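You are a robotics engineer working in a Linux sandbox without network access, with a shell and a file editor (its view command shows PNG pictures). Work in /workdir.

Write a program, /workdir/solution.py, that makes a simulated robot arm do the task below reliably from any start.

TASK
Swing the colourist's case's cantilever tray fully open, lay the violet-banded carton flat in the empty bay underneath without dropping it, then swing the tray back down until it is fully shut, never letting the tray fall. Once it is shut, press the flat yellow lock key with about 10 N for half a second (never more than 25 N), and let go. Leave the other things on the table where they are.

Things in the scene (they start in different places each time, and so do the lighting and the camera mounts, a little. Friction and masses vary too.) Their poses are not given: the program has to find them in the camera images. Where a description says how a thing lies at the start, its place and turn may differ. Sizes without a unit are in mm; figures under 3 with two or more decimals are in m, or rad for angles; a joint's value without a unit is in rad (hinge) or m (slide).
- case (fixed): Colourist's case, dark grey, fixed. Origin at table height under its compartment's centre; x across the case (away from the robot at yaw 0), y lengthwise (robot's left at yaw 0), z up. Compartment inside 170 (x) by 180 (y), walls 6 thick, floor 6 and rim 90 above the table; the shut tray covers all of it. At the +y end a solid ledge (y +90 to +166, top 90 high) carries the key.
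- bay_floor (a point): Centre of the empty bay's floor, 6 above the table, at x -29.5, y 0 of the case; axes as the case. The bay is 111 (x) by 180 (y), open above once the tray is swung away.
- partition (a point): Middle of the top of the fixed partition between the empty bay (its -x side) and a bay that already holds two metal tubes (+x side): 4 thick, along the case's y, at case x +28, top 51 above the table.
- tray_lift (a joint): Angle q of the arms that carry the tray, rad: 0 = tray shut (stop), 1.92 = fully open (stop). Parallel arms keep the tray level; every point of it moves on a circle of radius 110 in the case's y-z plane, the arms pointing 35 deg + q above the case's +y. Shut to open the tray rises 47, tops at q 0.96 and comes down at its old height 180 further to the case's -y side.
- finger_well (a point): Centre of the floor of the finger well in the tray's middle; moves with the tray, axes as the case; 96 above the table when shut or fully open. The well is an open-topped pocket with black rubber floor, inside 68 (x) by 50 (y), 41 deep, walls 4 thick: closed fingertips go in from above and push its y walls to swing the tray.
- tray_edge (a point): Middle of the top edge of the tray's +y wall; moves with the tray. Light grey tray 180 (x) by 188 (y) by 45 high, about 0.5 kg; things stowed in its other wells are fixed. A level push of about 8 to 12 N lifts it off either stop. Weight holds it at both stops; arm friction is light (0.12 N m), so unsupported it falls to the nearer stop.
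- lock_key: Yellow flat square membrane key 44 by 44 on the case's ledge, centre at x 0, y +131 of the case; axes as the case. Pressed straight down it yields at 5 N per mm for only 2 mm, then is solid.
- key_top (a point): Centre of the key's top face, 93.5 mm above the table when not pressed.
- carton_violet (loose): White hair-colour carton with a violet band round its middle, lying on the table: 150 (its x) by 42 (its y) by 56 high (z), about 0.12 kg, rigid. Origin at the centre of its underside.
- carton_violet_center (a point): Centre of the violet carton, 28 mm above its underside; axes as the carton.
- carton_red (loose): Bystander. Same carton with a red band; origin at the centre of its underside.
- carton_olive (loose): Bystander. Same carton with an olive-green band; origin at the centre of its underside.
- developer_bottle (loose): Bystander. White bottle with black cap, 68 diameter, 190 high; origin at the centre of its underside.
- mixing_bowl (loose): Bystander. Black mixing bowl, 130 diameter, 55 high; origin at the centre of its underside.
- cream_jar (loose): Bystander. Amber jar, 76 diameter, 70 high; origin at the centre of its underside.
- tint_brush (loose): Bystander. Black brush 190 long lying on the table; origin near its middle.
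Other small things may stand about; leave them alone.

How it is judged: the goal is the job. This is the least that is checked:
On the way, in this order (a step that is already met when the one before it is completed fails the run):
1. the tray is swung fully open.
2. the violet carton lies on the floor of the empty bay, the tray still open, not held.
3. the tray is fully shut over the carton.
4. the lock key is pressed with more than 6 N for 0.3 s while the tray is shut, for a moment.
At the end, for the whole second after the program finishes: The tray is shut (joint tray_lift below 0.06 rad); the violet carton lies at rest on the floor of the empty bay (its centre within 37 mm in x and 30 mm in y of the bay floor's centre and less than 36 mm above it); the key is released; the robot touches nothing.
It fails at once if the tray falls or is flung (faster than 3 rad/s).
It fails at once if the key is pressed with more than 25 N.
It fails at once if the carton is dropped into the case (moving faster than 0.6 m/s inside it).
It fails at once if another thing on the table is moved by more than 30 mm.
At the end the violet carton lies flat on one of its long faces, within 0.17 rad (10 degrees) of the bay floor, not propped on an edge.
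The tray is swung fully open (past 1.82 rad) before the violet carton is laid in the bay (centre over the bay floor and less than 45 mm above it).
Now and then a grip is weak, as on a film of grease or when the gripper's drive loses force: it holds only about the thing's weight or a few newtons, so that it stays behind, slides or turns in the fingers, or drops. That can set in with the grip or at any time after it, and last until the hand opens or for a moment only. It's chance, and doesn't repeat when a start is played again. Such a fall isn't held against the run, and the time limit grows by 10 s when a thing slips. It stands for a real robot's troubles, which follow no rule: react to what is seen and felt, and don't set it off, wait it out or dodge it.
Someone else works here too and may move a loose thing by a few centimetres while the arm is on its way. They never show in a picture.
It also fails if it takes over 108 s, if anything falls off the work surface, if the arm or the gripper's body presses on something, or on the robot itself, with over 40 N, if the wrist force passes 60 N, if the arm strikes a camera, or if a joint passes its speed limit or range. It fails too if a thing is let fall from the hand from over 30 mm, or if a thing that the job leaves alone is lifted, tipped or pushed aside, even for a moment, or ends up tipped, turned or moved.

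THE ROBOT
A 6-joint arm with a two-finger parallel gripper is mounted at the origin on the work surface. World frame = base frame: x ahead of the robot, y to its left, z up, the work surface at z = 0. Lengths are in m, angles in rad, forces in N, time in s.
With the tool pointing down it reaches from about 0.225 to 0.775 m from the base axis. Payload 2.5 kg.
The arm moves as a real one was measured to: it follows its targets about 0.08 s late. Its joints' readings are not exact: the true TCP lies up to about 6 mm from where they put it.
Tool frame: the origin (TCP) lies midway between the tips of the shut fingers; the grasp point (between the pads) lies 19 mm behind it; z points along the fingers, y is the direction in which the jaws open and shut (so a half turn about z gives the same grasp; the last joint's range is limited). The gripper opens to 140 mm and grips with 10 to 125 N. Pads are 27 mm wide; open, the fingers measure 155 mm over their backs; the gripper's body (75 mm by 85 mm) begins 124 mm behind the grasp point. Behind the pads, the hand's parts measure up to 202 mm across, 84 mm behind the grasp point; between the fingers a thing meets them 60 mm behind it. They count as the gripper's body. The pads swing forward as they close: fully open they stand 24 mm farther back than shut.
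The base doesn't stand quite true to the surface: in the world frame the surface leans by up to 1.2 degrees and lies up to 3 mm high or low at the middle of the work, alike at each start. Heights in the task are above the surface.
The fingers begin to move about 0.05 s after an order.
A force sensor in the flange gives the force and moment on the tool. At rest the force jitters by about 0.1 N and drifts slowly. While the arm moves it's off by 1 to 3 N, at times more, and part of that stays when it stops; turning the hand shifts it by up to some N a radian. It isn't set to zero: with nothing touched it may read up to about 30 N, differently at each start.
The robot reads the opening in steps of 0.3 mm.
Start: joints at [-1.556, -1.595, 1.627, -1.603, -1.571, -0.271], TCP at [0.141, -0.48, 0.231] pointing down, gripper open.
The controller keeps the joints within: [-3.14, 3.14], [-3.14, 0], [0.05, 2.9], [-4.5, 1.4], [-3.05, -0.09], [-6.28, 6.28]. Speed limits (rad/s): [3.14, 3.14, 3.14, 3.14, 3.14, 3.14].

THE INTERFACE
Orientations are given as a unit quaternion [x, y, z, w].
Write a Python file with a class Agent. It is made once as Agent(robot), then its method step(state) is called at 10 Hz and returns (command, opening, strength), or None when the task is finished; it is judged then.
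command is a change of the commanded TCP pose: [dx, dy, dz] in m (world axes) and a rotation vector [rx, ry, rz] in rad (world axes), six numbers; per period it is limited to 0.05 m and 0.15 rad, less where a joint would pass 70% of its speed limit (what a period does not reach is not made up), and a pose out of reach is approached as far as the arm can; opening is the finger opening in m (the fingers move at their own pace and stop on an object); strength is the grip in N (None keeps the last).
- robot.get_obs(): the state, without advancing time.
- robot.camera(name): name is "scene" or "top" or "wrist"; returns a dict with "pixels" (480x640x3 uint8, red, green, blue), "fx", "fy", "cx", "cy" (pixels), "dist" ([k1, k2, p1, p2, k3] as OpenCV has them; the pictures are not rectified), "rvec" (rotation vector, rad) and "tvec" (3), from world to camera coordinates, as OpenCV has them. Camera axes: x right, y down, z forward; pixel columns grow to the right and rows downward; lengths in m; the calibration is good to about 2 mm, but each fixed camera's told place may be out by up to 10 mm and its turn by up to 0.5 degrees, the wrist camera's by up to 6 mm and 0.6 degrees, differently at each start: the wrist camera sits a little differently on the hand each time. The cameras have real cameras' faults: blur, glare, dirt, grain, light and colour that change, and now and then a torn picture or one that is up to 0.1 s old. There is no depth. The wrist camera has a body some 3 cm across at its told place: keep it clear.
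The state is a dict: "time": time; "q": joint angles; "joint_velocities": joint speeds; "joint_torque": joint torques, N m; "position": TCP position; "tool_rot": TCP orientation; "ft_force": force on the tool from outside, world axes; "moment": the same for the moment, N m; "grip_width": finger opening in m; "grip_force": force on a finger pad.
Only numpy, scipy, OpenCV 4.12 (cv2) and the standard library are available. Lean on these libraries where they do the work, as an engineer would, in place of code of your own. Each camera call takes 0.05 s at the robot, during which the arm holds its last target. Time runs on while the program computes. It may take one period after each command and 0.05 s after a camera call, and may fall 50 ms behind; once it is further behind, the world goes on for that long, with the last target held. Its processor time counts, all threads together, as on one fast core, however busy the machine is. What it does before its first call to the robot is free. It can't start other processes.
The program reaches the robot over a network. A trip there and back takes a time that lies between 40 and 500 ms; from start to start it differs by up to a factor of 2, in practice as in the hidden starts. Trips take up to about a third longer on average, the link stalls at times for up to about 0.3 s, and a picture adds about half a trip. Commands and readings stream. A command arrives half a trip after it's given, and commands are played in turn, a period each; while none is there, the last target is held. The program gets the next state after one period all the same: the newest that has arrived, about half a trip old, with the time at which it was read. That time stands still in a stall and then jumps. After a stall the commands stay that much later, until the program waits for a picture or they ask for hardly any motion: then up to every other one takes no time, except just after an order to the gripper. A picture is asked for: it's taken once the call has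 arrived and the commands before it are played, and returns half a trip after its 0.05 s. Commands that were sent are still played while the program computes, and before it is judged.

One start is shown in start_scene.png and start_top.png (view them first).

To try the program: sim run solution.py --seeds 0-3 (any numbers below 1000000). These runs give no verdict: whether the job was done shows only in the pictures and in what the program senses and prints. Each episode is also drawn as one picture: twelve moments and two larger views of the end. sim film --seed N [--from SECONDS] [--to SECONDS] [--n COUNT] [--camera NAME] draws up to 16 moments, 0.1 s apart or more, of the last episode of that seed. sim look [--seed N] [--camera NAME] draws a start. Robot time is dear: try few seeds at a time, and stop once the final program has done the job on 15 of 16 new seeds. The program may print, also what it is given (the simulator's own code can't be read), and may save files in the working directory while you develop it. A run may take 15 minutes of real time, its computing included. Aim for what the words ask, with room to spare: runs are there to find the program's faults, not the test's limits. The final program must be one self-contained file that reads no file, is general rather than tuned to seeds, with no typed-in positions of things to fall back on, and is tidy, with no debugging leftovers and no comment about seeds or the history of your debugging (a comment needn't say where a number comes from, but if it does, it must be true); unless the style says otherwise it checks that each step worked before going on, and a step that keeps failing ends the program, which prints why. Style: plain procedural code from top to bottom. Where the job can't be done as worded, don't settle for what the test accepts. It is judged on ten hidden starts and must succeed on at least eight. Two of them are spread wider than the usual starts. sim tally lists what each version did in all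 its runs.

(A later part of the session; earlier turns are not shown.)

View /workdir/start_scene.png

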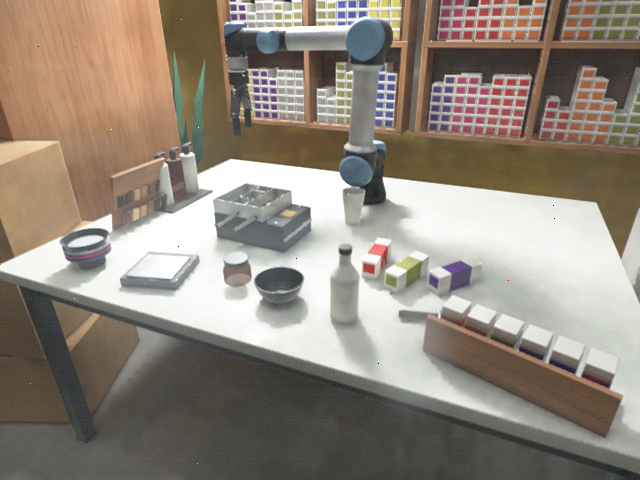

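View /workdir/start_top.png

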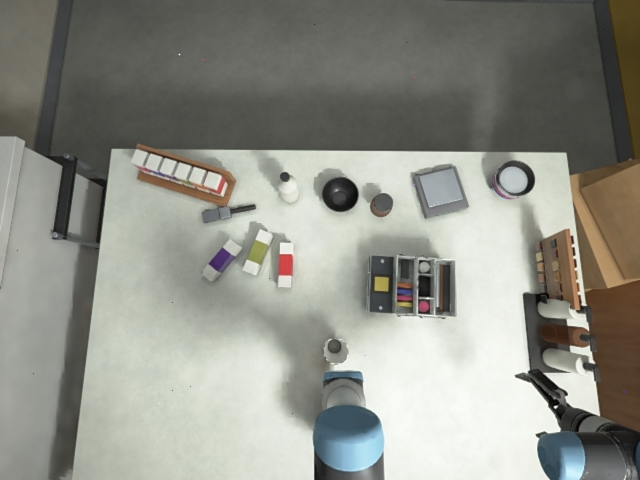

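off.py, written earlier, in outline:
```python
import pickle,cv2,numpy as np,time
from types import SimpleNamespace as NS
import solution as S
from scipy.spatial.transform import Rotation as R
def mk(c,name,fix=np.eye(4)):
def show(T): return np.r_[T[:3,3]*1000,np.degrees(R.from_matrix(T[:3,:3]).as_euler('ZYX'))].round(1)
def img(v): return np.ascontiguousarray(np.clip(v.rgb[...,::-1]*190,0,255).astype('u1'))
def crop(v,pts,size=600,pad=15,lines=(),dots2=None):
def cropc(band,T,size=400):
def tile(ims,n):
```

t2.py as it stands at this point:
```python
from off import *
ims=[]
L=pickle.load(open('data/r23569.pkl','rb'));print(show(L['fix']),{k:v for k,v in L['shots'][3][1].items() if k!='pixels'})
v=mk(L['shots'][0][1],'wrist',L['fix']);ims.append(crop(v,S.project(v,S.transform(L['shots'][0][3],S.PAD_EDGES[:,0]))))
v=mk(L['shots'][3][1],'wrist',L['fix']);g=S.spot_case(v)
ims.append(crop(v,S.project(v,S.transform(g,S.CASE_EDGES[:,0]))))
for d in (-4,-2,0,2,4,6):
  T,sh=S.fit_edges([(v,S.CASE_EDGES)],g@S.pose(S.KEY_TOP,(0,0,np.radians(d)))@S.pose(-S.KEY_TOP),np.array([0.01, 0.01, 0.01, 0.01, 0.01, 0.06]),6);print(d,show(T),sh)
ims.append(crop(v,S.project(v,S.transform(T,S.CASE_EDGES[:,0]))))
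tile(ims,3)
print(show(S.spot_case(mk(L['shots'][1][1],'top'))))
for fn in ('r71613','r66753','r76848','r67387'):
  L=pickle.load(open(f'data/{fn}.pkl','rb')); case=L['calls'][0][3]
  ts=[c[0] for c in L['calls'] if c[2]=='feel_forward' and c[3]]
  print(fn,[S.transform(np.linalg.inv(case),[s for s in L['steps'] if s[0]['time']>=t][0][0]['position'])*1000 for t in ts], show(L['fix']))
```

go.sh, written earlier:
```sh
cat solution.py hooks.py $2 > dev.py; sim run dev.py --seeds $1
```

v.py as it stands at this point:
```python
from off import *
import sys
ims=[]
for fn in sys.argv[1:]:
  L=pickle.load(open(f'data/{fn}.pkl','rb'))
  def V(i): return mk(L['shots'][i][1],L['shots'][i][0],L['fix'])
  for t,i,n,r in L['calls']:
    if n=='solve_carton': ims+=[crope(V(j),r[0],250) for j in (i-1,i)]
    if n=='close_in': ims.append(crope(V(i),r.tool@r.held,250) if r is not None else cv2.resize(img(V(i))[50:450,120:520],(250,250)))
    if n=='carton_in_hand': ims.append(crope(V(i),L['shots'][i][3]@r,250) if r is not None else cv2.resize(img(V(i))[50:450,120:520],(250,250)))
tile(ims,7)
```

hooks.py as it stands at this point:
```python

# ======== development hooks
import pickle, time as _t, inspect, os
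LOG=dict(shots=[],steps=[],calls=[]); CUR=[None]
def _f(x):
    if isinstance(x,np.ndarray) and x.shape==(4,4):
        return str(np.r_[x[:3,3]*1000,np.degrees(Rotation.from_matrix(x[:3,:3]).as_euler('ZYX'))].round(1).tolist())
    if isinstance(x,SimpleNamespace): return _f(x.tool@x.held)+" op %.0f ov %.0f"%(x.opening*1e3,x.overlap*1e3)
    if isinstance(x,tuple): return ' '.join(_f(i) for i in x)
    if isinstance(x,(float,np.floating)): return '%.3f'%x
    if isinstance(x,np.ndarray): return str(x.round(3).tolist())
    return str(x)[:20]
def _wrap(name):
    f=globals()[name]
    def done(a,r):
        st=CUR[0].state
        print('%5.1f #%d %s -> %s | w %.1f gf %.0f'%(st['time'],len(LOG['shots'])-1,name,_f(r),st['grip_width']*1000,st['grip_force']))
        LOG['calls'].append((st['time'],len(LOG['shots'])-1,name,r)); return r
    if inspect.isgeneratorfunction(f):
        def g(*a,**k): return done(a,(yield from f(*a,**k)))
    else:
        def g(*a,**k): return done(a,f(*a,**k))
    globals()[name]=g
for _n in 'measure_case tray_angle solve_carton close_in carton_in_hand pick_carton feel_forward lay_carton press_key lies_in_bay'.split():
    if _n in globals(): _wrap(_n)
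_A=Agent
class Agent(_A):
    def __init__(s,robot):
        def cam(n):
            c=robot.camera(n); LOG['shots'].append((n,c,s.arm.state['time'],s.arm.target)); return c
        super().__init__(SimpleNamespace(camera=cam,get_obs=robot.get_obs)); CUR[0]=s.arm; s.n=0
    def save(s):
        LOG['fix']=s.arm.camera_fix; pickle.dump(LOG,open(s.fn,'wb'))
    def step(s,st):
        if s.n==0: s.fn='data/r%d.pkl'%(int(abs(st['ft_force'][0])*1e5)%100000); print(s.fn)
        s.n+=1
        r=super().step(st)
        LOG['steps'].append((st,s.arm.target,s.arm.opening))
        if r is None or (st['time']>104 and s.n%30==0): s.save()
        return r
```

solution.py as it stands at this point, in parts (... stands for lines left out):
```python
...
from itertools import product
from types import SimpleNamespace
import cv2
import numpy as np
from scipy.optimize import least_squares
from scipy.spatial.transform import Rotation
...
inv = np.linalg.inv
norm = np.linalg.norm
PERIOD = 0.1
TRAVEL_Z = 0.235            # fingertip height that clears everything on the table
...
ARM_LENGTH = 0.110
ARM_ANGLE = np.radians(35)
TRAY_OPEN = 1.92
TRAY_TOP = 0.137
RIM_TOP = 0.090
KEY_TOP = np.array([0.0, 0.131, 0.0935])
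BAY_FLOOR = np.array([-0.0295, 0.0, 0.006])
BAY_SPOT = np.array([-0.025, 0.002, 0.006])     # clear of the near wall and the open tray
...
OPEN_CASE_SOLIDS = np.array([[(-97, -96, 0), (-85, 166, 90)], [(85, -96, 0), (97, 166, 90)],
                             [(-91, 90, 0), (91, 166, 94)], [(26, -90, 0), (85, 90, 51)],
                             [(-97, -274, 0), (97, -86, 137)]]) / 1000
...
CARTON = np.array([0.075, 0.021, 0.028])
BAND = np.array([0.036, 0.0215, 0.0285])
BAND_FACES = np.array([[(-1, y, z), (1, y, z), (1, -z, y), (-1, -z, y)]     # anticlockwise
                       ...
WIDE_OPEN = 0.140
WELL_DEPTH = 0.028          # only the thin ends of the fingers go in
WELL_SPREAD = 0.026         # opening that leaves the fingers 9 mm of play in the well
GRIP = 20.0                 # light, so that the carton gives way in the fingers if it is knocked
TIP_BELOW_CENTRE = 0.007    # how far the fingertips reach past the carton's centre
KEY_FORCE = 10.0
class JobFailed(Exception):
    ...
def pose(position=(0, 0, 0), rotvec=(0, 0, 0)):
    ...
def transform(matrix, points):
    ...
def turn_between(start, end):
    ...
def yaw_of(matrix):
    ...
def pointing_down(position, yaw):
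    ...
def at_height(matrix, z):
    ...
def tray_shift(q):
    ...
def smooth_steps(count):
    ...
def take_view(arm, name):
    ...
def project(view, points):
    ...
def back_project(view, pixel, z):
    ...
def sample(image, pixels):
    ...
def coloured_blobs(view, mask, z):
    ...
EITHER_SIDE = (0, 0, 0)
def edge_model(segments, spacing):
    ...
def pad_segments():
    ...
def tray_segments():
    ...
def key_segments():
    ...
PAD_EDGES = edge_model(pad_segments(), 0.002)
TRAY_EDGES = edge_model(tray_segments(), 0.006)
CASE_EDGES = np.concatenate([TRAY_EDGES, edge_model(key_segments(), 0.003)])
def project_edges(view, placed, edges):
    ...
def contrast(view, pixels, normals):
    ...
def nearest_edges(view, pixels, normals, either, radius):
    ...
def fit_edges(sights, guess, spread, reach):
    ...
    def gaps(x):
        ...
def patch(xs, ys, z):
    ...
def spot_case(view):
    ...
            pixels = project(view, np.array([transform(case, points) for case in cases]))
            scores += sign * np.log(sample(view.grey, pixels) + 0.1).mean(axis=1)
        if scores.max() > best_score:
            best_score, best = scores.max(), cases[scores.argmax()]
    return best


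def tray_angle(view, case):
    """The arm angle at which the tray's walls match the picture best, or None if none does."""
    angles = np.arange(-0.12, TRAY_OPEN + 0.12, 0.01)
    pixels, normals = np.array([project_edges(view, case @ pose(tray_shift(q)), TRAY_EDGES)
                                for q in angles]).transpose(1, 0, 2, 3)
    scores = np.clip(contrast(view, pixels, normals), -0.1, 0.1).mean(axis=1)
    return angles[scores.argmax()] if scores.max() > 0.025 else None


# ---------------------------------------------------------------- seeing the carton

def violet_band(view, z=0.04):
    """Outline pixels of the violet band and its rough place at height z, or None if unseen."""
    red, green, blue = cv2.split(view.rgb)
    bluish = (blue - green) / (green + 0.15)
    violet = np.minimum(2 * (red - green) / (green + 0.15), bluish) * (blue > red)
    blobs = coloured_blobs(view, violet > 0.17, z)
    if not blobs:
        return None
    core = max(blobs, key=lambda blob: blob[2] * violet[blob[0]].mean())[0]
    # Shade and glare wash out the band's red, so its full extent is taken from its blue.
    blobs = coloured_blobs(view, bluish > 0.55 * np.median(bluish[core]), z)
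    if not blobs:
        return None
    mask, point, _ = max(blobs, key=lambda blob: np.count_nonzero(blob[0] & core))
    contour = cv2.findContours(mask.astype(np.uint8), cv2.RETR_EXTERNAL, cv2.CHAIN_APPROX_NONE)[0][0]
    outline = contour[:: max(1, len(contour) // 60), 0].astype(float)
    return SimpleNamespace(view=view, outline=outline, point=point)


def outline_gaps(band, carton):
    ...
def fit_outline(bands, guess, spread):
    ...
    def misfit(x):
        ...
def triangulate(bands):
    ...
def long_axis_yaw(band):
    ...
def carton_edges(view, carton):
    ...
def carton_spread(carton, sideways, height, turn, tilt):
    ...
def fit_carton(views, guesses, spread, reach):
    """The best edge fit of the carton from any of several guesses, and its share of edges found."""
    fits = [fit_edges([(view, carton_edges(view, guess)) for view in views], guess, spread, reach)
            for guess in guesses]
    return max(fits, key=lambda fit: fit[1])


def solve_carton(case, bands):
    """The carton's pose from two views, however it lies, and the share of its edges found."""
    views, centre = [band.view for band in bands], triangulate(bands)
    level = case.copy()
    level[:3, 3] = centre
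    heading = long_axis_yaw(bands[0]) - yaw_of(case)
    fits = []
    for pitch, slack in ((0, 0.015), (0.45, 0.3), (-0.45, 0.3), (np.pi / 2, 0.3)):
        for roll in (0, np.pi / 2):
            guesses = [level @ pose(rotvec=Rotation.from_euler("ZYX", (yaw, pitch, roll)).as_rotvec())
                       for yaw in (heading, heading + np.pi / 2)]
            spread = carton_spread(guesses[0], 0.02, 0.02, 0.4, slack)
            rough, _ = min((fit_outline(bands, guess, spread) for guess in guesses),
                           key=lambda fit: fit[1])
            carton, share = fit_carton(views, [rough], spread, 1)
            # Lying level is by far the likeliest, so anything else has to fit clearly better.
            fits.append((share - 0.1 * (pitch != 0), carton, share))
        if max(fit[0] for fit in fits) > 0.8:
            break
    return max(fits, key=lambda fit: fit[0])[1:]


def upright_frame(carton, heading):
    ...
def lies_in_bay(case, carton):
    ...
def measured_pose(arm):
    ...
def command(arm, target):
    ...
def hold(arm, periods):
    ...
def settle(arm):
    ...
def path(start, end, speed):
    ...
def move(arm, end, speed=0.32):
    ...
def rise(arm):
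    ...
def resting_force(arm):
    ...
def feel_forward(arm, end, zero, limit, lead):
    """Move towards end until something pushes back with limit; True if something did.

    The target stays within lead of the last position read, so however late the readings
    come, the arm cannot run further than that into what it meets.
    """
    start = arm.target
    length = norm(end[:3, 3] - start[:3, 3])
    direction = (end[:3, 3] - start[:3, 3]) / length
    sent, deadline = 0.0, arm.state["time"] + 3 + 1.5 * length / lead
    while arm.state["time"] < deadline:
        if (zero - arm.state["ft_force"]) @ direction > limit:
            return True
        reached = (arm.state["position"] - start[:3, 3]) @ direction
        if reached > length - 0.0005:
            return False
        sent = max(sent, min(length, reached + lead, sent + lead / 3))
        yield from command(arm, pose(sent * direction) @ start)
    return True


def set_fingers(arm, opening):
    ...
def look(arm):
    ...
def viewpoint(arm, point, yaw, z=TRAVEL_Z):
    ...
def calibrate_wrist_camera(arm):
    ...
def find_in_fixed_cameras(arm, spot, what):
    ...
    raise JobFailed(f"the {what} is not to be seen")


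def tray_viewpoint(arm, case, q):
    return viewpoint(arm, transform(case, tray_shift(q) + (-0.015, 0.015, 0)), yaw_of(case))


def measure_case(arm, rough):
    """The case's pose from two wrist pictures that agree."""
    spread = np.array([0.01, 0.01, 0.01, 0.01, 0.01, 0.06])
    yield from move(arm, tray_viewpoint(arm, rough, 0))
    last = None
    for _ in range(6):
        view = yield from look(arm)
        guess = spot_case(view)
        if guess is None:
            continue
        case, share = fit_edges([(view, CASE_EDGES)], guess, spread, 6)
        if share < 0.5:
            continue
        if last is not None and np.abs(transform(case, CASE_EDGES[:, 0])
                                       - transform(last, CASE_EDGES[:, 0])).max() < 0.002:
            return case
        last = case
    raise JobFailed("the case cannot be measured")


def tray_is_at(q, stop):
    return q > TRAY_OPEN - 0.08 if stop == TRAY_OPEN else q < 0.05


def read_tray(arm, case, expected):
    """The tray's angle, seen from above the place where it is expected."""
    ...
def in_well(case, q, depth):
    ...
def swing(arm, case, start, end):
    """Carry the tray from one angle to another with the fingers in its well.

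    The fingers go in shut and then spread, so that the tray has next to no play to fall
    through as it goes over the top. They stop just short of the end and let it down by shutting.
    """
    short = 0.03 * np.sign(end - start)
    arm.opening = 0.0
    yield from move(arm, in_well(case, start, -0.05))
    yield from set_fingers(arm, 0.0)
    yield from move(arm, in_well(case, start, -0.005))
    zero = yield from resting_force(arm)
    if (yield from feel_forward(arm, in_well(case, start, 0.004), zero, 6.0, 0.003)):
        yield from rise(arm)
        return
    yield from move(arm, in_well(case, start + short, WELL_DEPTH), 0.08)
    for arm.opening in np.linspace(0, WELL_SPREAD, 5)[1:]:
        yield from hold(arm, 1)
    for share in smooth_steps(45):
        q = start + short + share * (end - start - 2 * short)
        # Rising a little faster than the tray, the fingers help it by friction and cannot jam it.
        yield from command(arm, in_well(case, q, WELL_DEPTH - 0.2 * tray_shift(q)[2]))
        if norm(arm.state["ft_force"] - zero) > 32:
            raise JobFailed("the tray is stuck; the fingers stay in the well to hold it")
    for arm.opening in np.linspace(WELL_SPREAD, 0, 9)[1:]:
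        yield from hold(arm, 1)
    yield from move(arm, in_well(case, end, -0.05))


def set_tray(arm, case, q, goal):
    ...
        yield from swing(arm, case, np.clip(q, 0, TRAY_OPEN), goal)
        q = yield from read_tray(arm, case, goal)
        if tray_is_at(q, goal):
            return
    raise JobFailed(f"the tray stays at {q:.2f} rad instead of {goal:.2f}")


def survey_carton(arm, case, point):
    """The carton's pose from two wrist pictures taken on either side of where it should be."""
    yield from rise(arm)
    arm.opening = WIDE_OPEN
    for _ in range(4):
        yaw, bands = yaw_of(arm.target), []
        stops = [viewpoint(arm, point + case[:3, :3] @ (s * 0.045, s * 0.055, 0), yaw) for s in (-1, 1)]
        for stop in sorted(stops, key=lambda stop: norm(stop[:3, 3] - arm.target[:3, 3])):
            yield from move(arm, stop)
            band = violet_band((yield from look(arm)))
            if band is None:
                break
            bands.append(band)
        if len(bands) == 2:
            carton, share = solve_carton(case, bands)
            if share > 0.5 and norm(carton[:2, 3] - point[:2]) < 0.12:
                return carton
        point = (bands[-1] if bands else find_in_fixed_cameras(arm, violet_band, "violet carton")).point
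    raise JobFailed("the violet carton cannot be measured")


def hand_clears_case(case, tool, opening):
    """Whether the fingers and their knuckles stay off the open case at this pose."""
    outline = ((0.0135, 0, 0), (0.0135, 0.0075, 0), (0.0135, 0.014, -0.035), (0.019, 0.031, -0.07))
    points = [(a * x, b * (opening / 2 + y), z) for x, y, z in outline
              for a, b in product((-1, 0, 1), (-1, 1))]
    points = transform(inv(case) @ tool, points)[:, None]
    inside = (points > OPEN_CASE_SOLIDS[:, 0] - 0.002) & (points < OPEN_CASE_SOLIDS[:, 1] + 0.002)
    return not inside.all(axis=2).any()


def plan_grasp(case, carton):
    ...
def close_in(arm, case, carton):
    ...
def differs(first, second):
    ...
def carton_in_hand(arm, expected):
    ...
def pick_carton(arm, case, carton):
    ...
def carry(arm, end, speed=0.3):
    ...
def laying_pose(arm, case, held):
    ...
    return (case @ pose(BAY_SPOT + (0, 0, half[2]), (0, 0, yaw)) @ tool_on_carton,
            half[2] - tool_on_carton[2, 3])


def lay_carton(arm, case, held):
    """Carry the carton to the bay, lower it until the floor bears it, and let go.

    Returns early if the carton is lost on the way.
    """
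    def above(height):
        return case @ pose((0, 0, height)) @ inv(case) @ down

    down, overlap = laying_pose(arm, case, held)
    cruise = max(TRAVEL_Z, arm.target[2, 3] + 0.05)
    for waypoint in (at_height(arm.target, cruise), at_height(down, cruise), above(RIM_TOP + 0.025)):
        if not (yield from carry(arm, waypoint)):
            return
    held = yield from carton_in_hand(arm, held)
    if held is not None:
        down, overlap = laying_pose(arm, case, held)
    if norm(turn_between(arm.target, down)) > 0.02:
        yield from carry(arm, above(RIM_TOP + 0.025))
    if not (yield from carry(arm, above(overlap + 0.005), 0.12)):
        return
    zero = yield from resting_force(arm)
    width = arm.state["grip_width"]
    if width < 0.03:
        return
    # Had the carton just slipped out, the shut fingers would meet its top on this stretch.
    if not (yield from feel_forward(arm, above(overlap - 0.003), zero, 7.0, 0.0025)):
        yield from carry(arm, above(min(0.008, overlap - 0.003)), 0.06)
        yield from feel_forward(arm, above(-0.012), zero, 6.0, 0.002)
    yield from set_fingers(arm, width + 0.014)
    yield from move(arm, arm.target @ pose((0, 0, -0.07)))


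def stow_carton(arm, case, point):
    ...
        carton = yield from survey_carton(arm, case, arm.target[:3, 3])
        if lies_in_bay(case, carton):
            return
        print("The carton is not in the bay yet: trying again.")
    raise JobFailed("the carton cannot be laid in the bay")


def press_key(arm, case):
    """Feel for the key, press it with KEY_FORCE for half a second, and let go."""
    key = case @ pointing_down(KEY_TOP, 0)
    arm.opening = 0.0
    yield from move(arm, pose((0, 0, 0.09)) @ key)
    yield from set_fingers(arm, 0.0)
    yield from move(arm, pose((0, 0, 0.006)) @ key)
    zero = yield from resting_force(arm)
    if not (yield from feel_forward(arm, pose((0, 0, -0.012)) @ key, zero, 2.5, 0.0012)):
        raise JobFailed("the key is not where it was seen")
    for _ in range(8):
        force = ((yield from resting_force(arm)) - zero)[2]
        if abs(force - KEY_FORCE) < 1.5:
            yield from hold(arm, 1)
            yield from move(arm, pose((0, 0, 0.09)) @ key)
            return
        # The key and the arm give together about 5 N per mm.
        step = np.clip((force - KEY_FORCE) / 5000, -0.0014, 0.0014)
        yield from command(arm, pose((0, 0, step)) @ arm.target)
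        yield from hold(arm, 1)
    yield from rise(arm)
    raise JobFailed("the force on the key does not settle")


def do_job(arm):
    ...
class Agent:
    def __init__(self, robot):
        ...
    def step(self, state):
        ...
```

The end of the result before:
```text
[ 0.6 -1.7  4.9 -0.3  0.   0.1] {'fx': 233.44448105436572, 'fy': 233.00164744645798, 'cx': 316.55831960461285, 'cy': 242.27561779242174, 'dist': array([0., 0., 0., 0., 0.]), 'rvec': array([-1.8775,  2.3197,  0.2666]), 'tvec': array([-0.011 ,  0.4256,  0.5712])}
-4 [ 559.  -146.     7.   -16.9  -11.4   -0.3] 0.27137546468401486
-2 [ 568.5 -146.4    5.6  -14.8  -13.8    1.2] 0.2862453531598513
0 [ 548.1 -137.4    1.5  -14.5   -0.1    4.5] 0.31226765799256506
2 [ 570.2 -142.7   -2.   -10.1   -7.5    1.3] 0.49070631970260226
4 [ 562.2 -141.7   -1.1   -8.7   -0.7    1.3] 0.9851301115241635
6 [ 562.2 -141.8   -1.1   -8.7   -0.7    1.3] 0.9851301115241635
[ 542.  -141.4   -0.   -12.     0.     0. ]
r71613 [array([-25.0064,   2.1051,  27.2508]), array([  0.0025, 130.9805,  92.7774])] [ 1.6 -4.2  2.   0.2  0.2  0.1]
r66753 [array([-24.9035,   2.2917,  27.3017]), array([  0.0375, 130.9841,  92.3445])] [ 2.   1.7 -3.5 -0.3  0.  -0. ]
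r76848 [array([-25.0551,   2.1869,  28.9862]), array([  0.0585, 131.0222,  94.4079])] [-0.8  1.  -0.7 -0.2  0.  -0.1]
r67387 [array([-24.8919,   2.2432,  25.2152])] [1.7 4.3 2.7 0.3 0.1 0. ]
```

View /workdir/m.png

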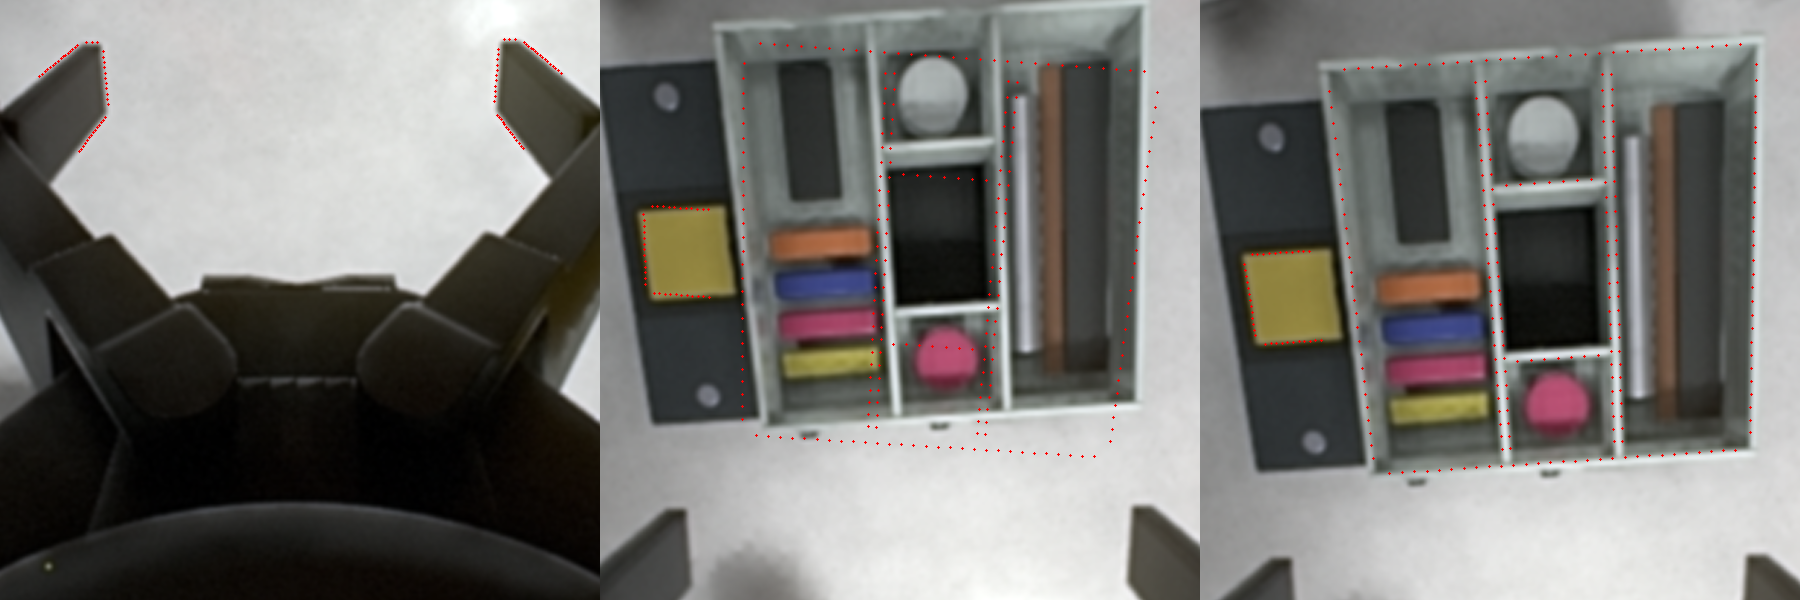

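```bash
cd /workdir; python3 - <<'E'
s=open('solution.py').read()
def rep(a,b):
    global s
    assert s.count(a)==1,(a,s.count(a)); s=s.replace(a,b)
def block(a,b,new):
    global s
    i=s.index(a); j=s.index(b,i); s=s[:i]+new+s[j:]
rep("def tray_angle(",'''def fit_case(view):
    """The shut case's exact pose from a close picture, or None if it does not fit."""
    rough = spot_case(view)
    if rough is None:
        return None
    spread = np.array([0.01, 0.01, 0.01, 0.01, 0.01, 0.06])
    fits = []
    for turn in np.radians((0, 3, -3, 6, -6, 9, -9, 12, -12)):
        guess = rough @ pose(KEY_TOP, (0, 0, turn)) @ pose(-KEY_TOP)
        fits.append(fit_edges([(view, CASE_EDGES)], guess, spread, 6))
        if fits[-1][1] > 0.85:
            break
    case, share = max(fits, key=lambda fit: fit[1])
    return case if share > 0.6 else None


def tray_angle(''')
block("def measure_case","def tray_is_at",'''def measure_case(arm, rough):
    """The case's pose from two wrist pictures that agree."""
    yield from move(arm, tray_viewpoint(arm, rough, 0))
    last = None
    for _ in range(7):
        case = fit_case((yield from look(arm)))
        if case is None:
            yield from move(arm, pose((-0.01, 0.02, 0.01)) @ arm.target)
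            continue
        if last is not None and np.abs(transform(case, CASE_EDGES[:, 0])
                                       - transform(last, CASE_EDGES[:, 0])).max() < 0.002:
            return case
        last = case
    raise JobFailed("the case cannot be measured")


''')
block("    blobs = coloured_blobs(view, violet > 0.17, z)","    contour = cv2.findContours(mask",'''    blobs = coloured_blobs(view, violet > 0.17, z) or coloured_blobs(view, violet > 0.08, z)
    if not blobs:
        return None
    core, point, _ = max(blobs, key=lambda blob: blob[2] * violet[blob[0]].mean())
    # Shade and glare wash out the band's red, so its full extent is taken from its blue.
    mask = core
    for level in np.median(bluish[core]) * np.array([0.5, 0.65, 0.8]):
        grown = [blob for blob in coloured_blobs(view, bluish > level, z)
                 if blob[0][core].mean() > 0.6 and is_compact(blob[0])]
        if grown:
            mask, point, _ = grown[0]
            break
''')
rep("def violet_band(",'''def is_compact(mask):
    """Whether a blob is near to convex and no larger than the band can look."""
    pixels = cv2.findNonZero(mask.astype(np.uint8))
    return 0.92 * cv2.contourArea(cv2.convexHull(pixels)) < len(pixels) < 6000


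def violet_band(''')
block("def survey_carton","def hand_clears_case",'''def views_around(arm, case, point):
    """Two wrist pictures from either side of a point."""
    yield from rise(arm)
    arm.opening = WIDE_OPEN
    stops = [viewpoint(arm, point + case[:3, :3] @ (s * 0.04, s * 0.055, 0), yaw_of(arm.target))
             for s in (-1, 1)]
    views = []
    for stop in sorted(stops, key=lambda stop: norm(stop[:3, 3] - arm.target[:3, 3])):
        yield from move(arm, stop)
        views.append((yield from look(arm)))
    return views


def survey_carton(arm, case, point, expected=None):
    """The carton's pose, searched for from a point outwards; expected is tried first."""
    for _ in range(4):
        views = yield from views_around(arm, case, point)
        if expected is not None:
            spread = carton_spread(expected, 0.01, 0.01, 0.1, 0.1)
            carton, share = fit_carton(views, [expected], spread, 8)
            if share > 0.7:
                return carton
        bands = [band for band in map(violet_band, views) if band is not None]
        if len(bands) == 2:
            carton, share = solve_carton(case, bands)
            if share > 0.55 and norm(carton[:2, 3] - point[:2]) < 0.12:
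                return carton
        point = (bands[-1] if bands else find_in_fixed_cameras(arm, violet_band, "violet carton")).point
    raise JobFailed("the violet carton cannot be measured")


''')
rep('''    Returns early if the carton is lost on the way.''','''    Returns the pose it was let go in, or None if it was lost on the way.''')
rep('''        if not (yield from carry(arm, waypoint)):
            return
''','''        if not (yield from carry(arm, waypoint)):
            return None
''')
block("    held = yield from carton_in_hand(arm, held)\n    if held is not None:\n        down","def press_key",'''    seen = yield from carton_in_hand(arm, held)
    if seen is not None and seen is not held:
        print("The carton has shifted in the fingers: allowing for it.")
        held = seen
        down, overlap = laying_pose(arm, case, held)
        yield from carry(arm, above(RIM_TOP + 0.025))
    if not (yield from carry(arm, above(overlap + 0.004), 0.12)):
        return None
    zero = yield from resting_force(arm)
    width = arm.state["grip_width"]
    if width < 0.03:
        return None
    # Had the carton just slipped out, the shut fingers would meet its top on this stretch.
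    if not (yield from feel_forward(arm, above(overlap - 0.003), zero, 6.0, 0.0017)):
        yield from carry(arm, above(min(0.005, overlap - 0.003)), 0.06)
        yield from feel_forward(arm, above(-0.01), zero, 5.0, 0.0013)
    yield from set_fingers(arm, width + 0.014)
    yield from move(arm, arm.target @ pose((0, 0, -0.07)))
    return down @ held


def stow_carton(arm, case, point):
    """Pick and lay the carton until it is seen to lie flat in the bay."""
    carton = yield from survey_carton(arm, case, point)
    for _ in range(5):
        held = yield from pick_carton(arm, case, carton)
        laid = None if held is None else (yield from lay_carton(arm, case, held))
        carton = yield from survey_carton(arm, case, arm.target[:3, 3], laid)
        if lies_in_bay(case, carton):
            return
        print("The carton is not in the bay yet: trying again.")
    raise JobFailed("the carton cannot be laid in the bay")


''')
rep('''        if (zero - arm.state["ft_force"]) @ direction > limit:
            return True
        reached = (arm.state["position"] - start[:3, 3]) @ direction
''','''        reached = (arm.state["position"] - start[:3, 3]) @ direction
        if (zero - arm.state["ft_force"]) @ direction > limit:
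            yield from command(arm, pose(min(sent, reached + 0.0004) * direction) @ start)
            return True
''')
rep("zero, 6.0, 0.003)","zero, 6.0, 0.002)")
rep("in_well(case, start, -0.005))","in_well(case, start, -0.004))")
rep("in_well(case, start, 0.004)","in_well(case, start, 0.003)")
rep("pose((0, 0, 0.006)) @ key","pose((0, 0, 0.005)) @ key")
open('solution.py','w').write(s)
E
sed -i "s/solve_carton close_in/survey_carton close_in/" hooks.py
sed -i "s/if n=='solve_carton': ims+=\[crope(V(j),r\[0\],250)/if n=='survey_carton': ims+=[crope(V(j),r,250)/" v.py
cat > t2.py <<'E'
from off import *
inv=np.linalg.inv
L=pickle.load(open('data/r67387.pkl','rb'));case=L['calls'][0][3]
def V(i): return mk(L['shots'][i][1],L['shots'][i][0],L['fix'])
e=case@S.pose(S.BAY_SPOT+(0,0,.028),(0,0,np.pi/2))
for a,b in ((14,17),(16,17),(18,19)):
    T,sh=S.fit_carton([V(a),V(b)],[e],S.carton_spread(e,.01,.01,.1,.1),8); print(show(inv(case)@T),sh)
    t=time.time();B=[S.violet_band(V(a)),S.violet_band(V(b))];print(time.time()-t)
    T,sh=S.solve_carton(case,B); print('  solve',show(inv(case)@T),sh)
for fn in ('r71613','r66753','r76848','r67387'):
  L=pickle.load(open(f'data/{fn}.pkl','rb'));case=L['calls'][0][3]
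  for t,i,n,r in L['calls']:
    if n=='solve_carton':
        T,sh=S.solve_carton(case,[S.violet_band(V(j)) for j in (i-1,i)]);print(fn,show(inv(case)@T),sh)
E
python3 t2.py
```

```text
[-22.3   2.5  35.7  90.1  -1.9   0.7] 0.7722513089005235
0.09957623481750488
  solve [-22.3   2.2  35.5  90.2  -1.3   0.6] 0.7853403141361257
[-22.3   2.4  36.   90.1  -1.2   1.2] 0.8089005235602095
0.07288694381713867
  solve [-22.3   2.3  35.9  90.1  -1.    1.1] 0.8089005235602095
[-22.6   1.9  37.3  90.4  -0.3   0.7] 0.8357843137254902
0.0692129135131836
  solve [-22.5   1.9  37.1  90.5  -0.    0.2] 0.8308823529411765
r71613 [-112.2  395.9   25.8   88.1   -0.3    0. ] 0.8088235294117647
r71613 [-25.    1.8  34.9  90.1  -0.    1.4] 0.8848039215686274
r66753 [-135.2  285.4   25.6  106.1    0.3    0.2] 0.9191176470588235
r66753 [-23.2   3.1  35.3  89.9  -0.1   3.3] 0.75
r76848 [-128.   387.2   29.7  159.8    0.3   -0.1] 0.8161764705882353
r76848 [-21.5   3.   35.6  90.1   0.3  -1.3] 0.9166666666666666
r67387 [-24.  432.9  28.1 117.1   0.4  -2. ] 0.7156862745098039
r67387 [-22.3   2.3  35.9  90.1  -1.    1.1] 0.8089005235602095
r67387 [-22.5   1.9  37.1  90.5  -0.    0.2] 0.8308823529411765
```

```bash
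cd /workdir; bash go.sh 2,4,8,9,10,11 2>&1 | grep -v -e drawn -e 'feel_forward -> False' -e pick_carton -e lies_in
```

```text
seed 2: ran (62.59 s, 0.47 s of it while the program computed)
  peaks (forces smoothed over 0.04 s; joint_speed as a share of its limit): {'wrist_N': 15.0, 'joint_speed': 0.51}; upsets: ['carton_violet was moved 19 mm at 22.5 s']
  printed:
    data/r67387.pkl
      4.0 #4 measure_case -> [524.3, -83.4, -0.8, -8.3, -0.6, 1.3] | w 140.1 gf 0
     15.3 #6 tray_angle -> 1.970 | w 140.1 gf 0
     19.9 #8 survey_carton -> [562.4, 347.8, 36.4, 108.9, -0.6, -2.5] | w 140.1 gf 0
     24.2 #10 close_in -> [576.8, 337.7, 32.3, 109.2, -0.6, -1.1] op 61 ov 35 | w 61.4 gf 0
     26.6 #11 carton_in_hand -> [-0.0, 0.0, -7.0, 180.0, 0.0, 180.0] | w 41.4 gf 21
     31.1 #12 carton_in_hand -> [-0.0, 0.0, -7.0, 180.0, 0.0, 180.0] | w 41.4 gf 21
     37.1 #13 feel_forward -> True | w 41.4 gf 22
     38.0 #13 lay_carton -> [499.4, -78.5, 33.0, 81.7, -1.3, -0.6] | w 55.3 gf 0
     41.1 #15 survey_carton -> [501.4, -79.1, 34.6, 81.8, -0.9, 0.2] | w 140.1 gf 0
     53.8 #17 tray_angle -> -0.000 | w 140.1 gf 0
     57.9 #18 feel_forward -> True | w 0.0 gf 2
     60.6 #21 press_key -> None | w 0.0 gf 0
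    Done: the carton is in the bay, the tray is shut and the key has been pressed.
seed 4: ran (63.59 s, 0.06 s of it while the program computed)
  peaks (forces smoothed over 0.04 s; joint_speed as a share of its limit): {'wrist_N': 18.75, 'joint_speed': 0.4}
  printed:
    data/r23569.pkl
      4.3 #4 measure_case -> [562.1, -141.7, -1.2, -8.7, -0.7, 1.3] | w 140.1 gf 0
     16.1 #6 tray_angle -> 1.960 | w 140.1 gf 0
     21.0 #8 survey_carton -> [539.5, 282.7, 33.5, 68.1, -1.7, 0.5] | w 140.1 gf 0
     24.4 #9 close_in -> [538.8, 279.6, 33.4, 68.0, -1.4, -0.4] op 61 ov 35 | w 60.9 gf 0
     26.8 #10 carton_in_hand -> [0.0, 0.0, -7.0, 0.0, 0.0, 180.0] | w 41.4 gf 20
     31.3 #11 carton_in_hand -> [0.0, 0.0, -7.0, 0.0, 0.0, 180.0] | w 41.4 gf 20
     37.4 #12 feel_forward -> True | w 41.4 gf 22
     38.3 #12 lay_carton -> [537.2, -136.7, 32.5, 81.3, -1.3, -0.7] | w 55.3 gf 0
     41.6 #14 survey_carton -> [536.3, -137.7, 32.9, 81.2, -0.9, 0.7] | w 140.1 gf 0
     54.6 #16 tray_angle -> 0.010 | w 140.1 gf 0
     59.2 #17 feel_forward -> True | w 0.0 gf 2
     61.5 #19 press_key -> None | w 0.0 gf 0
    Done: the carton is in the bay, the tray is shut and the key has been pressed.
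seed 8: ran (62.69 s, 0.42 s of it while the program computed)
  peaks (forces smoothed over 0.04 s; joint_speed as a share of its limit): {'wrist_N': 13.69, 'joint_speed': 0.49}; upsets: ['carton_violet was moved 16 mm at 22.5 s']
  printed:
    data/r43260.pkl
      5.0 #4 measure_case -> [651.0, -29.6, 1.6, -9.3, -0.9, 1.5] | w 140.1 gf 0
     16.7 #6 tray_angle -> 1.970 | w 140.1 gf 0
     21.0 #8 survey_carton -> [436.7, 239.2, 31.8, 161.3, 0.0, -0.9] | w 140.1 gf 0
     24.1 #10 close_in -> [443.1, 250.6, 31.0, 161.3, -2.8, -1.6] op 61 ov 35 | w 60.6 gf 0
     26.6 #11 carton_in_hand -> [-0.0, 0.0, -7.0, 180.0, 0.0, 180.0] | w 41.4 gf 21
     31.2 #12 carton_in_hand -> [-0.0, 0.0, -7.0, 180.0, 0.0, 180.0] | w 41.4 gf 21
     36.5 #13 feel_forward -> True | w 41.4 gf 22
     37.4 #13 lay_carton -> [626.0, -24.4, 35.3, 80.7, -1.5, -0.9] | w 55.3 gf 0
     40.6 #15 survey_carton -> [627.3, -26.2, 36.4, 81.2, -0.8, -0.1] | w 140.1 gf 0
     53.7 #17 tray_angle -> 0.010 | w 140.1 gf 0
     58.4 #18 feel_forward -> True | w 0.0 gf 2
     60.6 #20 press_key -> None | w 0.0 gf 0
    Done: the carton is in the bay, the tray is shut and the key has been pressed.
seed 9: ran (60.13 s, 0.07 s of it while the program computed)
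  peaks (forces smoothed over 0.04 s; joint_speed as a share of its limit): {'wrist_N': 17.75, 'joint_speed': 0.47}; upsets: ['carton_violet was moved 22 mm at 21.0 s']
  printed:
    data/r76252.pkl
      3.4 #4 measure_case -> [465.9, -251.3, -3.6, 7.2, -1.5, 0.7] | w 140.1 gf 0
     14.9 #6 tray_angle -> 1.920 | w 140.1 gf 0
     19.3 #8 survey_carton -> [572.5, 119.8, 30.9, 151.2, 1.1, -1.3] | w 140.1 gf 0
     22.7 #10 close_in -> [551.0, 107.1, 31.2, 150.7, 0.7, -1.5] op 60 ov 35 | w 60.0 gf 0
     25.0 #11 carton_in_hand -> [-0.0, 0.0, -7.0, 180.0, 0.0, 180.0] | w 41.4 gf 20
     29.2 #12 carton_in_hand -> [-0.0, 0.0, -7.0, 180.0, 0.0, 180.0] | w 41.4 gf 20
     34.9 #13 feel_forward -> True | w 41.4 gf 21
     35.8 #13 lay_carton -> [440.1, -253.0, 29.7, 97.2, -0.7, -1.5] | w 55.3 gf 0
     38.9 #15 survey_carton -> [443.3, -254.0, 30.8, 97.2, -0.1, 0.0] | w 140.1 gf 0
     51.8 #17 tray_angle -> -0.000 | w 140.1 gf 0
     56.0 #18 feel_forward -> True | w -0.0 gf 3
     58.1 #20 press_key -> None | w 0.0 gf 0
    Done: the carton is in the bay, the tray is shut and the key has been pressed.
seed 10: ran (60.51 s, 0.38 s of it while the program computed)
  peaks (forces smoothed over 0.04 s; joint_speed as a share of its limit): {'wrist_N': 16.72, 'joint_speed': 0.5}
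  printed:
    data/r84648.pkl
      3.9 #4 measure_case -> [558.5, -120.5, -0.5, -7.3, -0.8, 1.4] | w 140.1 gf 0
     15.2 #6 tray_angle -> 1.970 | w 140.1 gf 0
     19.6 #8 survey_carton -> [441.4, 239.2, 32.4, 165.7, 1.2, -1.7] | w 140.1 gf 0
     21.6 #9 close_in -> [439.1, 236.7, 29.5, 164.9, 1.1, -1.5] op 60 ov 35 | w 60.0 gf 0
     24.0 #10 carton_in_hand -> [0.0, 0.0, -7.0, 180.0, 0.0, 180.0] | w 41.4 gf 21
     28.6 #11 carton_in_hand -> [0.0, 0.0, -7.0, 180.0, 0.0, 180.0] | w 41.4 gf 21
     34.8 #12 feel_forward -> True | w 41.4 gf 21
     35.7 #12 lay_carton -> [533.4, -116.1, 33.2, 82.7, -1.4, -0.8] | w 55.3 gf 0
     38.9 #14 survey_carton -> [536.2, -116.4, 34.2, 82.8, -0.8, 0.1] | w 140.1 gf 0
     51.5 #16 tray_angle -> -0.000 | w 140.1 gf 0
     55.8 #17 feel_forward -> True | w 0.0 gf 2
     58.6 #20 press_key -> None | w 0.0 gf 0
    Done: the carton is in the bay, the tray is shut and the key has been pressed.
seed 11: ran (63.17 s, 0.45 s of it while the program computed)
  peaks (forces smoothed over 0.04 s; joint_speed as a share of its limit): {'wrist_N': 14.73, 'joint_speed': 0.52}
  printed:
    data/r26962.pkl
      4.5 #4 measure_case -> [508.2, -11.3, 1.0, -9.7, -0.8, 1.4] | w 140.1 gf 0
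     16.1 #6 tray_angle -> 1.990 | w 140.1 gf 0
     20.7 #8 survey_carton -> [385.6, 345.3, 33.2, 121.1, -0.2, -1.3] | w 140.1 gf 0
     23.8 #9 close_in -> [384.3, 344.2, 32.5, 120.7, -1.6, -1.5] op 60 ov 35 | w 60.0 gf 0
     26.2 #10 carton_in_hand -> [0.0, 0.0, -7.0, 180.0, 0.0, 180.0] | w 41.4 gf 21
     30.5 #11 carton_in_hand -> [0.0, 0.0, -7.0, 180.0, 0.0, 180.0] | w 41.4 gf 21
     36.5 #12 feel_forward -> True | w 41.4 gf 21
     37.4 #12 lay_carton -> [483.3, -5.9, 34.7, 80.3, -1.4, -0.8] | w 55.3 gf 0
     40.6 #14 survey_carton -> [484.5, -5.7, 34.9, 80.7, -1.4, 1.0] | w 140.1 gf 0
     53.5 #16 tray_angle -> 0.010 | w 140.1 gf 0
     58.1 #17 feel_forward -> True | w 0.0 gf 2
     61.1 #20 press_key -> None | w 0.0 gf 0
    Done: the carton is in the bay, the tray is shut and the key has been pressed.
6 run
```

```bash
cd /workdir; cat > x_drop.py <<'E'

_B=Agent
WHEN={'84648':('z',0.2),'26962':('y',0.21),'76252':('y',0.15),'23569':('y',0.08),'43260':('y',0.02),'71613':('z',0.05)}
class Agent(_B):
    k=None
    def step(s,st):
        r=super().step(st)
        if r is None: return r
        names=[c[2] for c in LOG['calls']]
        kind,val=WHEN[s.fn[6:-4]]
        if s.k is None and 'close_in' in names and st['grip_force']>10:
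            p=transform(inv(LOG['calls'][0][3]),s.arm.target[:3,3])
            if (p[2]>val if kind=='z' else p[1]<val and p[2]>.2): s.k=3; print('DROP at',st['time'],p.round(3))
        if s.k: s.k-=1; return r[0],0.055,r[2]
        return r
E
bash go.sh 10,11,9,4,8 x_drop.py 2>&1 | grep -v -e 'feel_forward -> False' -e pick_carton -e lies_in -e tray_angle
```

```text
seed 10: ran (69.05 s, 0.48 s of it while the program computed)
  peaks (forces smoothed over 0.04 s; joint_speed as a share of its limit): {'wrist_N': 15.57, 'joint_speed': 0.5}
  printed:
    data/r84648.pkl
      3.9 #4 measure_case -> [558.5, -120.5, -0.5, -7.3, -0.8, 1.4] | w 140.1 gf 0
     19.6 #8 survey_carton -> [441.4, 239.2, 32.4, 165.7, 1.2, -1.7] | w 140.1 gf 0
     21.7 #9 close_in -> [439.1, 236.7, 29.4, 164.9, 1.1, -1.5] op 60 ov 35 | w 60.0 gf 0
     24.0 #10 carton_in_hand -> [-0.0, 0.0, -7.0, 180.0, 0.0, 180.0] | w 41.4 gf 21
    DROP at 25.3083 [-0.161  0.345  0.214]
     25.9 #10 lay_carton -> None | w 22.2 gf 0
     28.3 #12 survey_carton -> [441.1, 256.0, 33.6, 162.0, 0.4, -1.2] | w 140.1 gf 0
    The carton is not in the bay yet: trying again.
     30.6 #13 close_in -> [438.9, 254.4, 29.6, 162.0, 0.4, -1.6] op 60 ov 35 | w 60.3 gf 0
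     32.9 #14 carton_in_hand -> [0.0, -0.0, -7.0, 180.0, 0.0, 180.0] | w 41.4 gf 20
     37.4 #15 carton_in_hand -> [0.0, -0.0, -7.0, 180.0, 0.0, 180.0] | w 41.4 gf 20
     43.4 #16 feel_forward -> True | w 41.4 gf 22
     44.3 #16 lay_carton -> [533.4, -116.1, 33.2, 82.7, -1.4, -0.8] | w 55.3 gf 0
     47.4 #18 survey_carton -> [536.1, -116.7, 33.1, 82.9, -1.2, -0.1] | w 140.1 gf 0
     64.4 #21 feel_forward -> True | w 0.0 gf 2
     67.1 #24 press_key -> None | w 0.0 gf 0
    Done: the carton is in the bay, the tray is shut and the key has been pressed.
seed 11: ran (76.33 s, 1.46 s of it while the program computed)
  peaks (forces smoothed over 0.04 s; joint_speed as a share of its limit): {'wrist_N': 30.83, 'joint_speed': 0.52}
  printed:
    data/r26962.pkl
      4.5 #4 measure_case -> [508.2, -11.3, 1.0, -9.7, -0.8, 1.4] | w 140.1 gf 0
     20.7 #8 survey_carton -> [385.6, 345.3, 33.2, 121.1, -0.2, -1.3] | w 140.1 gf 0
     23.8 #9 close_in -> [384.4, 344.0, 32.8, 120.6, -1.3, -1.5] op 60 ov 35 | w 60.0 gf 0
     26.1 #10 carton_in_hand -> [-0.0, 0.0, -7.0, 180.0, 0.0, 180.0] | w 41.4 gf 20
    DROP at 28.1917 [-0.113  0.197  0.231]
     28.9 #10 lay_carton -> None | w 9.7 gf 0
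     35.0 #14 survey_carton -> [360.4, 220.8, 80.8, 80.9, -1.7, 90.7] | w 140.1 gf 0
    The carton is not in the bay yet: trying again.
     37.5 #15 close_in -> [358.7, 219.5, 78.7, 81.7, -1.8, 89.2] op 75 ov 28 | w 75.1 gf 0
     39.8 #16 carton_in_hand -> [0.0, 0.0, -7.0, -180.0, 0.0, -90.0] | w 55.3 gf 20
     43.3 #17 carton_in_hand -> [0.0, 0.0, -7.0, -180.0, 0.0, -90.0] | w 55.3 gf 20
     49.5 #18 feel_forward -> True | w 55.3 gf 22
     50.4 #18 lay_carton -> [483.4, -5.7, 27.7, 80.3, -1.4, 89.2] | w 69.2 gf 0
     53.6 #20 survey_carton -> [485.1, -5.3, 28.5, 80.8, -2.1, 91.1] | w 140.1 gf 0
     71.3 #23 feel_forward -> True | w 0.0 gf 2
     74.3 #26 press_key -> None | w 0.0 gf 0
    Done: the carton is in the bay, the tray is shut and the key has been pressed.
seed 9: ran (75.01 s, 0.98 s of it while the program computed)
  peaks (forces smoothed over 0.04 s; joint_speed as a share of its limit): {'wrist_N': 20.87, 'joint_speed': 0.47}; upsets: ['carton_violet was moved 22 mm at 21.0 s']
  printed:
    data/r76252.pkl
      3.4 #4 measure_case -> [465.9, -251.3, -3.6, 7.2, -1.5, 0.7] | w 140.1 gf 0
     19.3 #8 survey_carton -> [572.5, 119.8, 30.9, 151.2, 1.1, -1.3] | w 140.1 gf 0
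     22.7 #10 close_in -> [550.9, 107.0, 31.3, 150.7, 0.6, -1.5] op 60 ov 35 | w 60.0 gf 0
     25.0 #11 carton_in_hand -> [-0.0, 0.0, -7.0, -180.0, 0.0, -180.0] | w 41.4 gf 21
    DROP at 27.2667 [0.046 0.15  0.236]
     28.0 #11 lay_carton -> None | w 5.6 gf 0
     33.2 #15 survey_carton -> [486.9, -112.5, 118.9, 113.2, 0.5, 5.9] | w 140.1 gf 0
    The carton is not in the bay yet: trying again.
     35.6 #16 close_in -> [485.1, -113.4, 121.4, 113.3, 0.6, -1.6] op 65 ov 35 | w 67.0 gf 0
     37.9 #17 carton_in_hand -> [0.0, 0.0, -7.0, -180.0, 0.0, -180.0] | w 42.8 gf 21
     40.7 #18 carton_in_hand -> [0.0, 0.0, -7.0, -180.0, 0.0, -180.0] | w 42.8 gf 21
     45.6 #19 feel_forward -> True | w 41.4 gf 21
     46.5 #19 lay_carton -> [440.1, -253.0, 29.7, 97.2, -0.7, -1.5] | w 56.7 gf 0
     49.6 #21 survey_carton -> [442.7, -253.5, 30.3, 97.2, 0.0, 0.2] | w 140.1 gf 0
     66.6 #24 feel_forward -> True | w -0.0 gf 2
    Stopped: the force on the key does not settle.
seed 4: ran (44.01 s, 2.03 s of it while the program computed)
  peaks (forces smoothed over 0.04 s; joint_speed as a share of its limit): {'wrist_N': 12.78, 'joint_speed': 0.4}
  printed:
    data/r23569.pkl
      4.3 #4 measure_case -> [562.1, -141.7, -1.2, -8.7, -0.7, 1.3] | w 140.1 gf 0
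     21.0 #8 survey_carton -> [539.5, 282.7, 33.5, 68.1, -1.7, 0.5] | w 140.1 gf 0
     24.3 #9 close_in -> [538.8, 279.6, 33.5, 68.0, -1.4, -0.3] op 61 ov 35 | w 60.9 gf 0
     26.7 #10 carton_in_hand -> [-0.0, 0.0, -7.0, -0.0, 0.0, 180.0] | w 41.4 gf 20
    DROP at 29.5167 [-0.033  0.078  0.235]
     30.2 #10 lay_carton -> None | w 16.1 gf 0
    Stopped: the violet carton cannot be measured.
seed 8: ran (56.32 s, 0.38 s of it while the program computed)
  peaks (forces smoothed over 0.04 s; joint_speed as a share of its limit): {'wrist_N': 13.69, 'joint_speed': 0.49}; upsets: ['carton_violet was moved 16 mm at 22.5 s']
  printed:
    data/r43260.pkl
      5.0 #4 measure_case -> [651.0, -29.6, 1.6, -9.3, -0.9, 1.5] | w 140.1 gf 0
     21.0 #8 survey_carton -> [436.7, 239.2, 31.8, 161.3, 0.0, -0.9] | w 140.1 gf 0
     24.1 #10 close_in -> [443.2, 250.6, 31.0, 161.3, -2.6, -1.6] op 61 ov 35 | w 60.6 gf 0
     26.5 #11 carton_in_hand -> [-0.0, 0.0, -7.0, 180.0, 0.0, 180.0] | w 41.4 gf 21
    DROP at 29.8333 [-0.028  0.014  0.234]
     30.5 #11 lay_carton -> None | w 13.9 gf 0
     33.4 #13 survey_carton -> [623.8, -26.9, 35.5, 74.0, -1.6, 0.3] | w 140.1 gf 0
     51.2 #16 feel_forward -> True | w 0.0 gf 2
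     54.2 #19 press_key -> None | w 0.0 gf 0
    Done: the carton is in the bay, the tray is shut and the key has been pressed.
seed 4 drawn, picture: /workdir/pics/film_23_4.png
seed 8 drawn, picture: /workdir/pics/film_23_8.png
seed 9 drawn, picture: /workdir/pics/film_23_9.png
seed 10 drawn, picture: /workdir/pics/film_23_10.png
seed 11 drawn, picture: /workdir/pics/film_23_11.png
5 run
```

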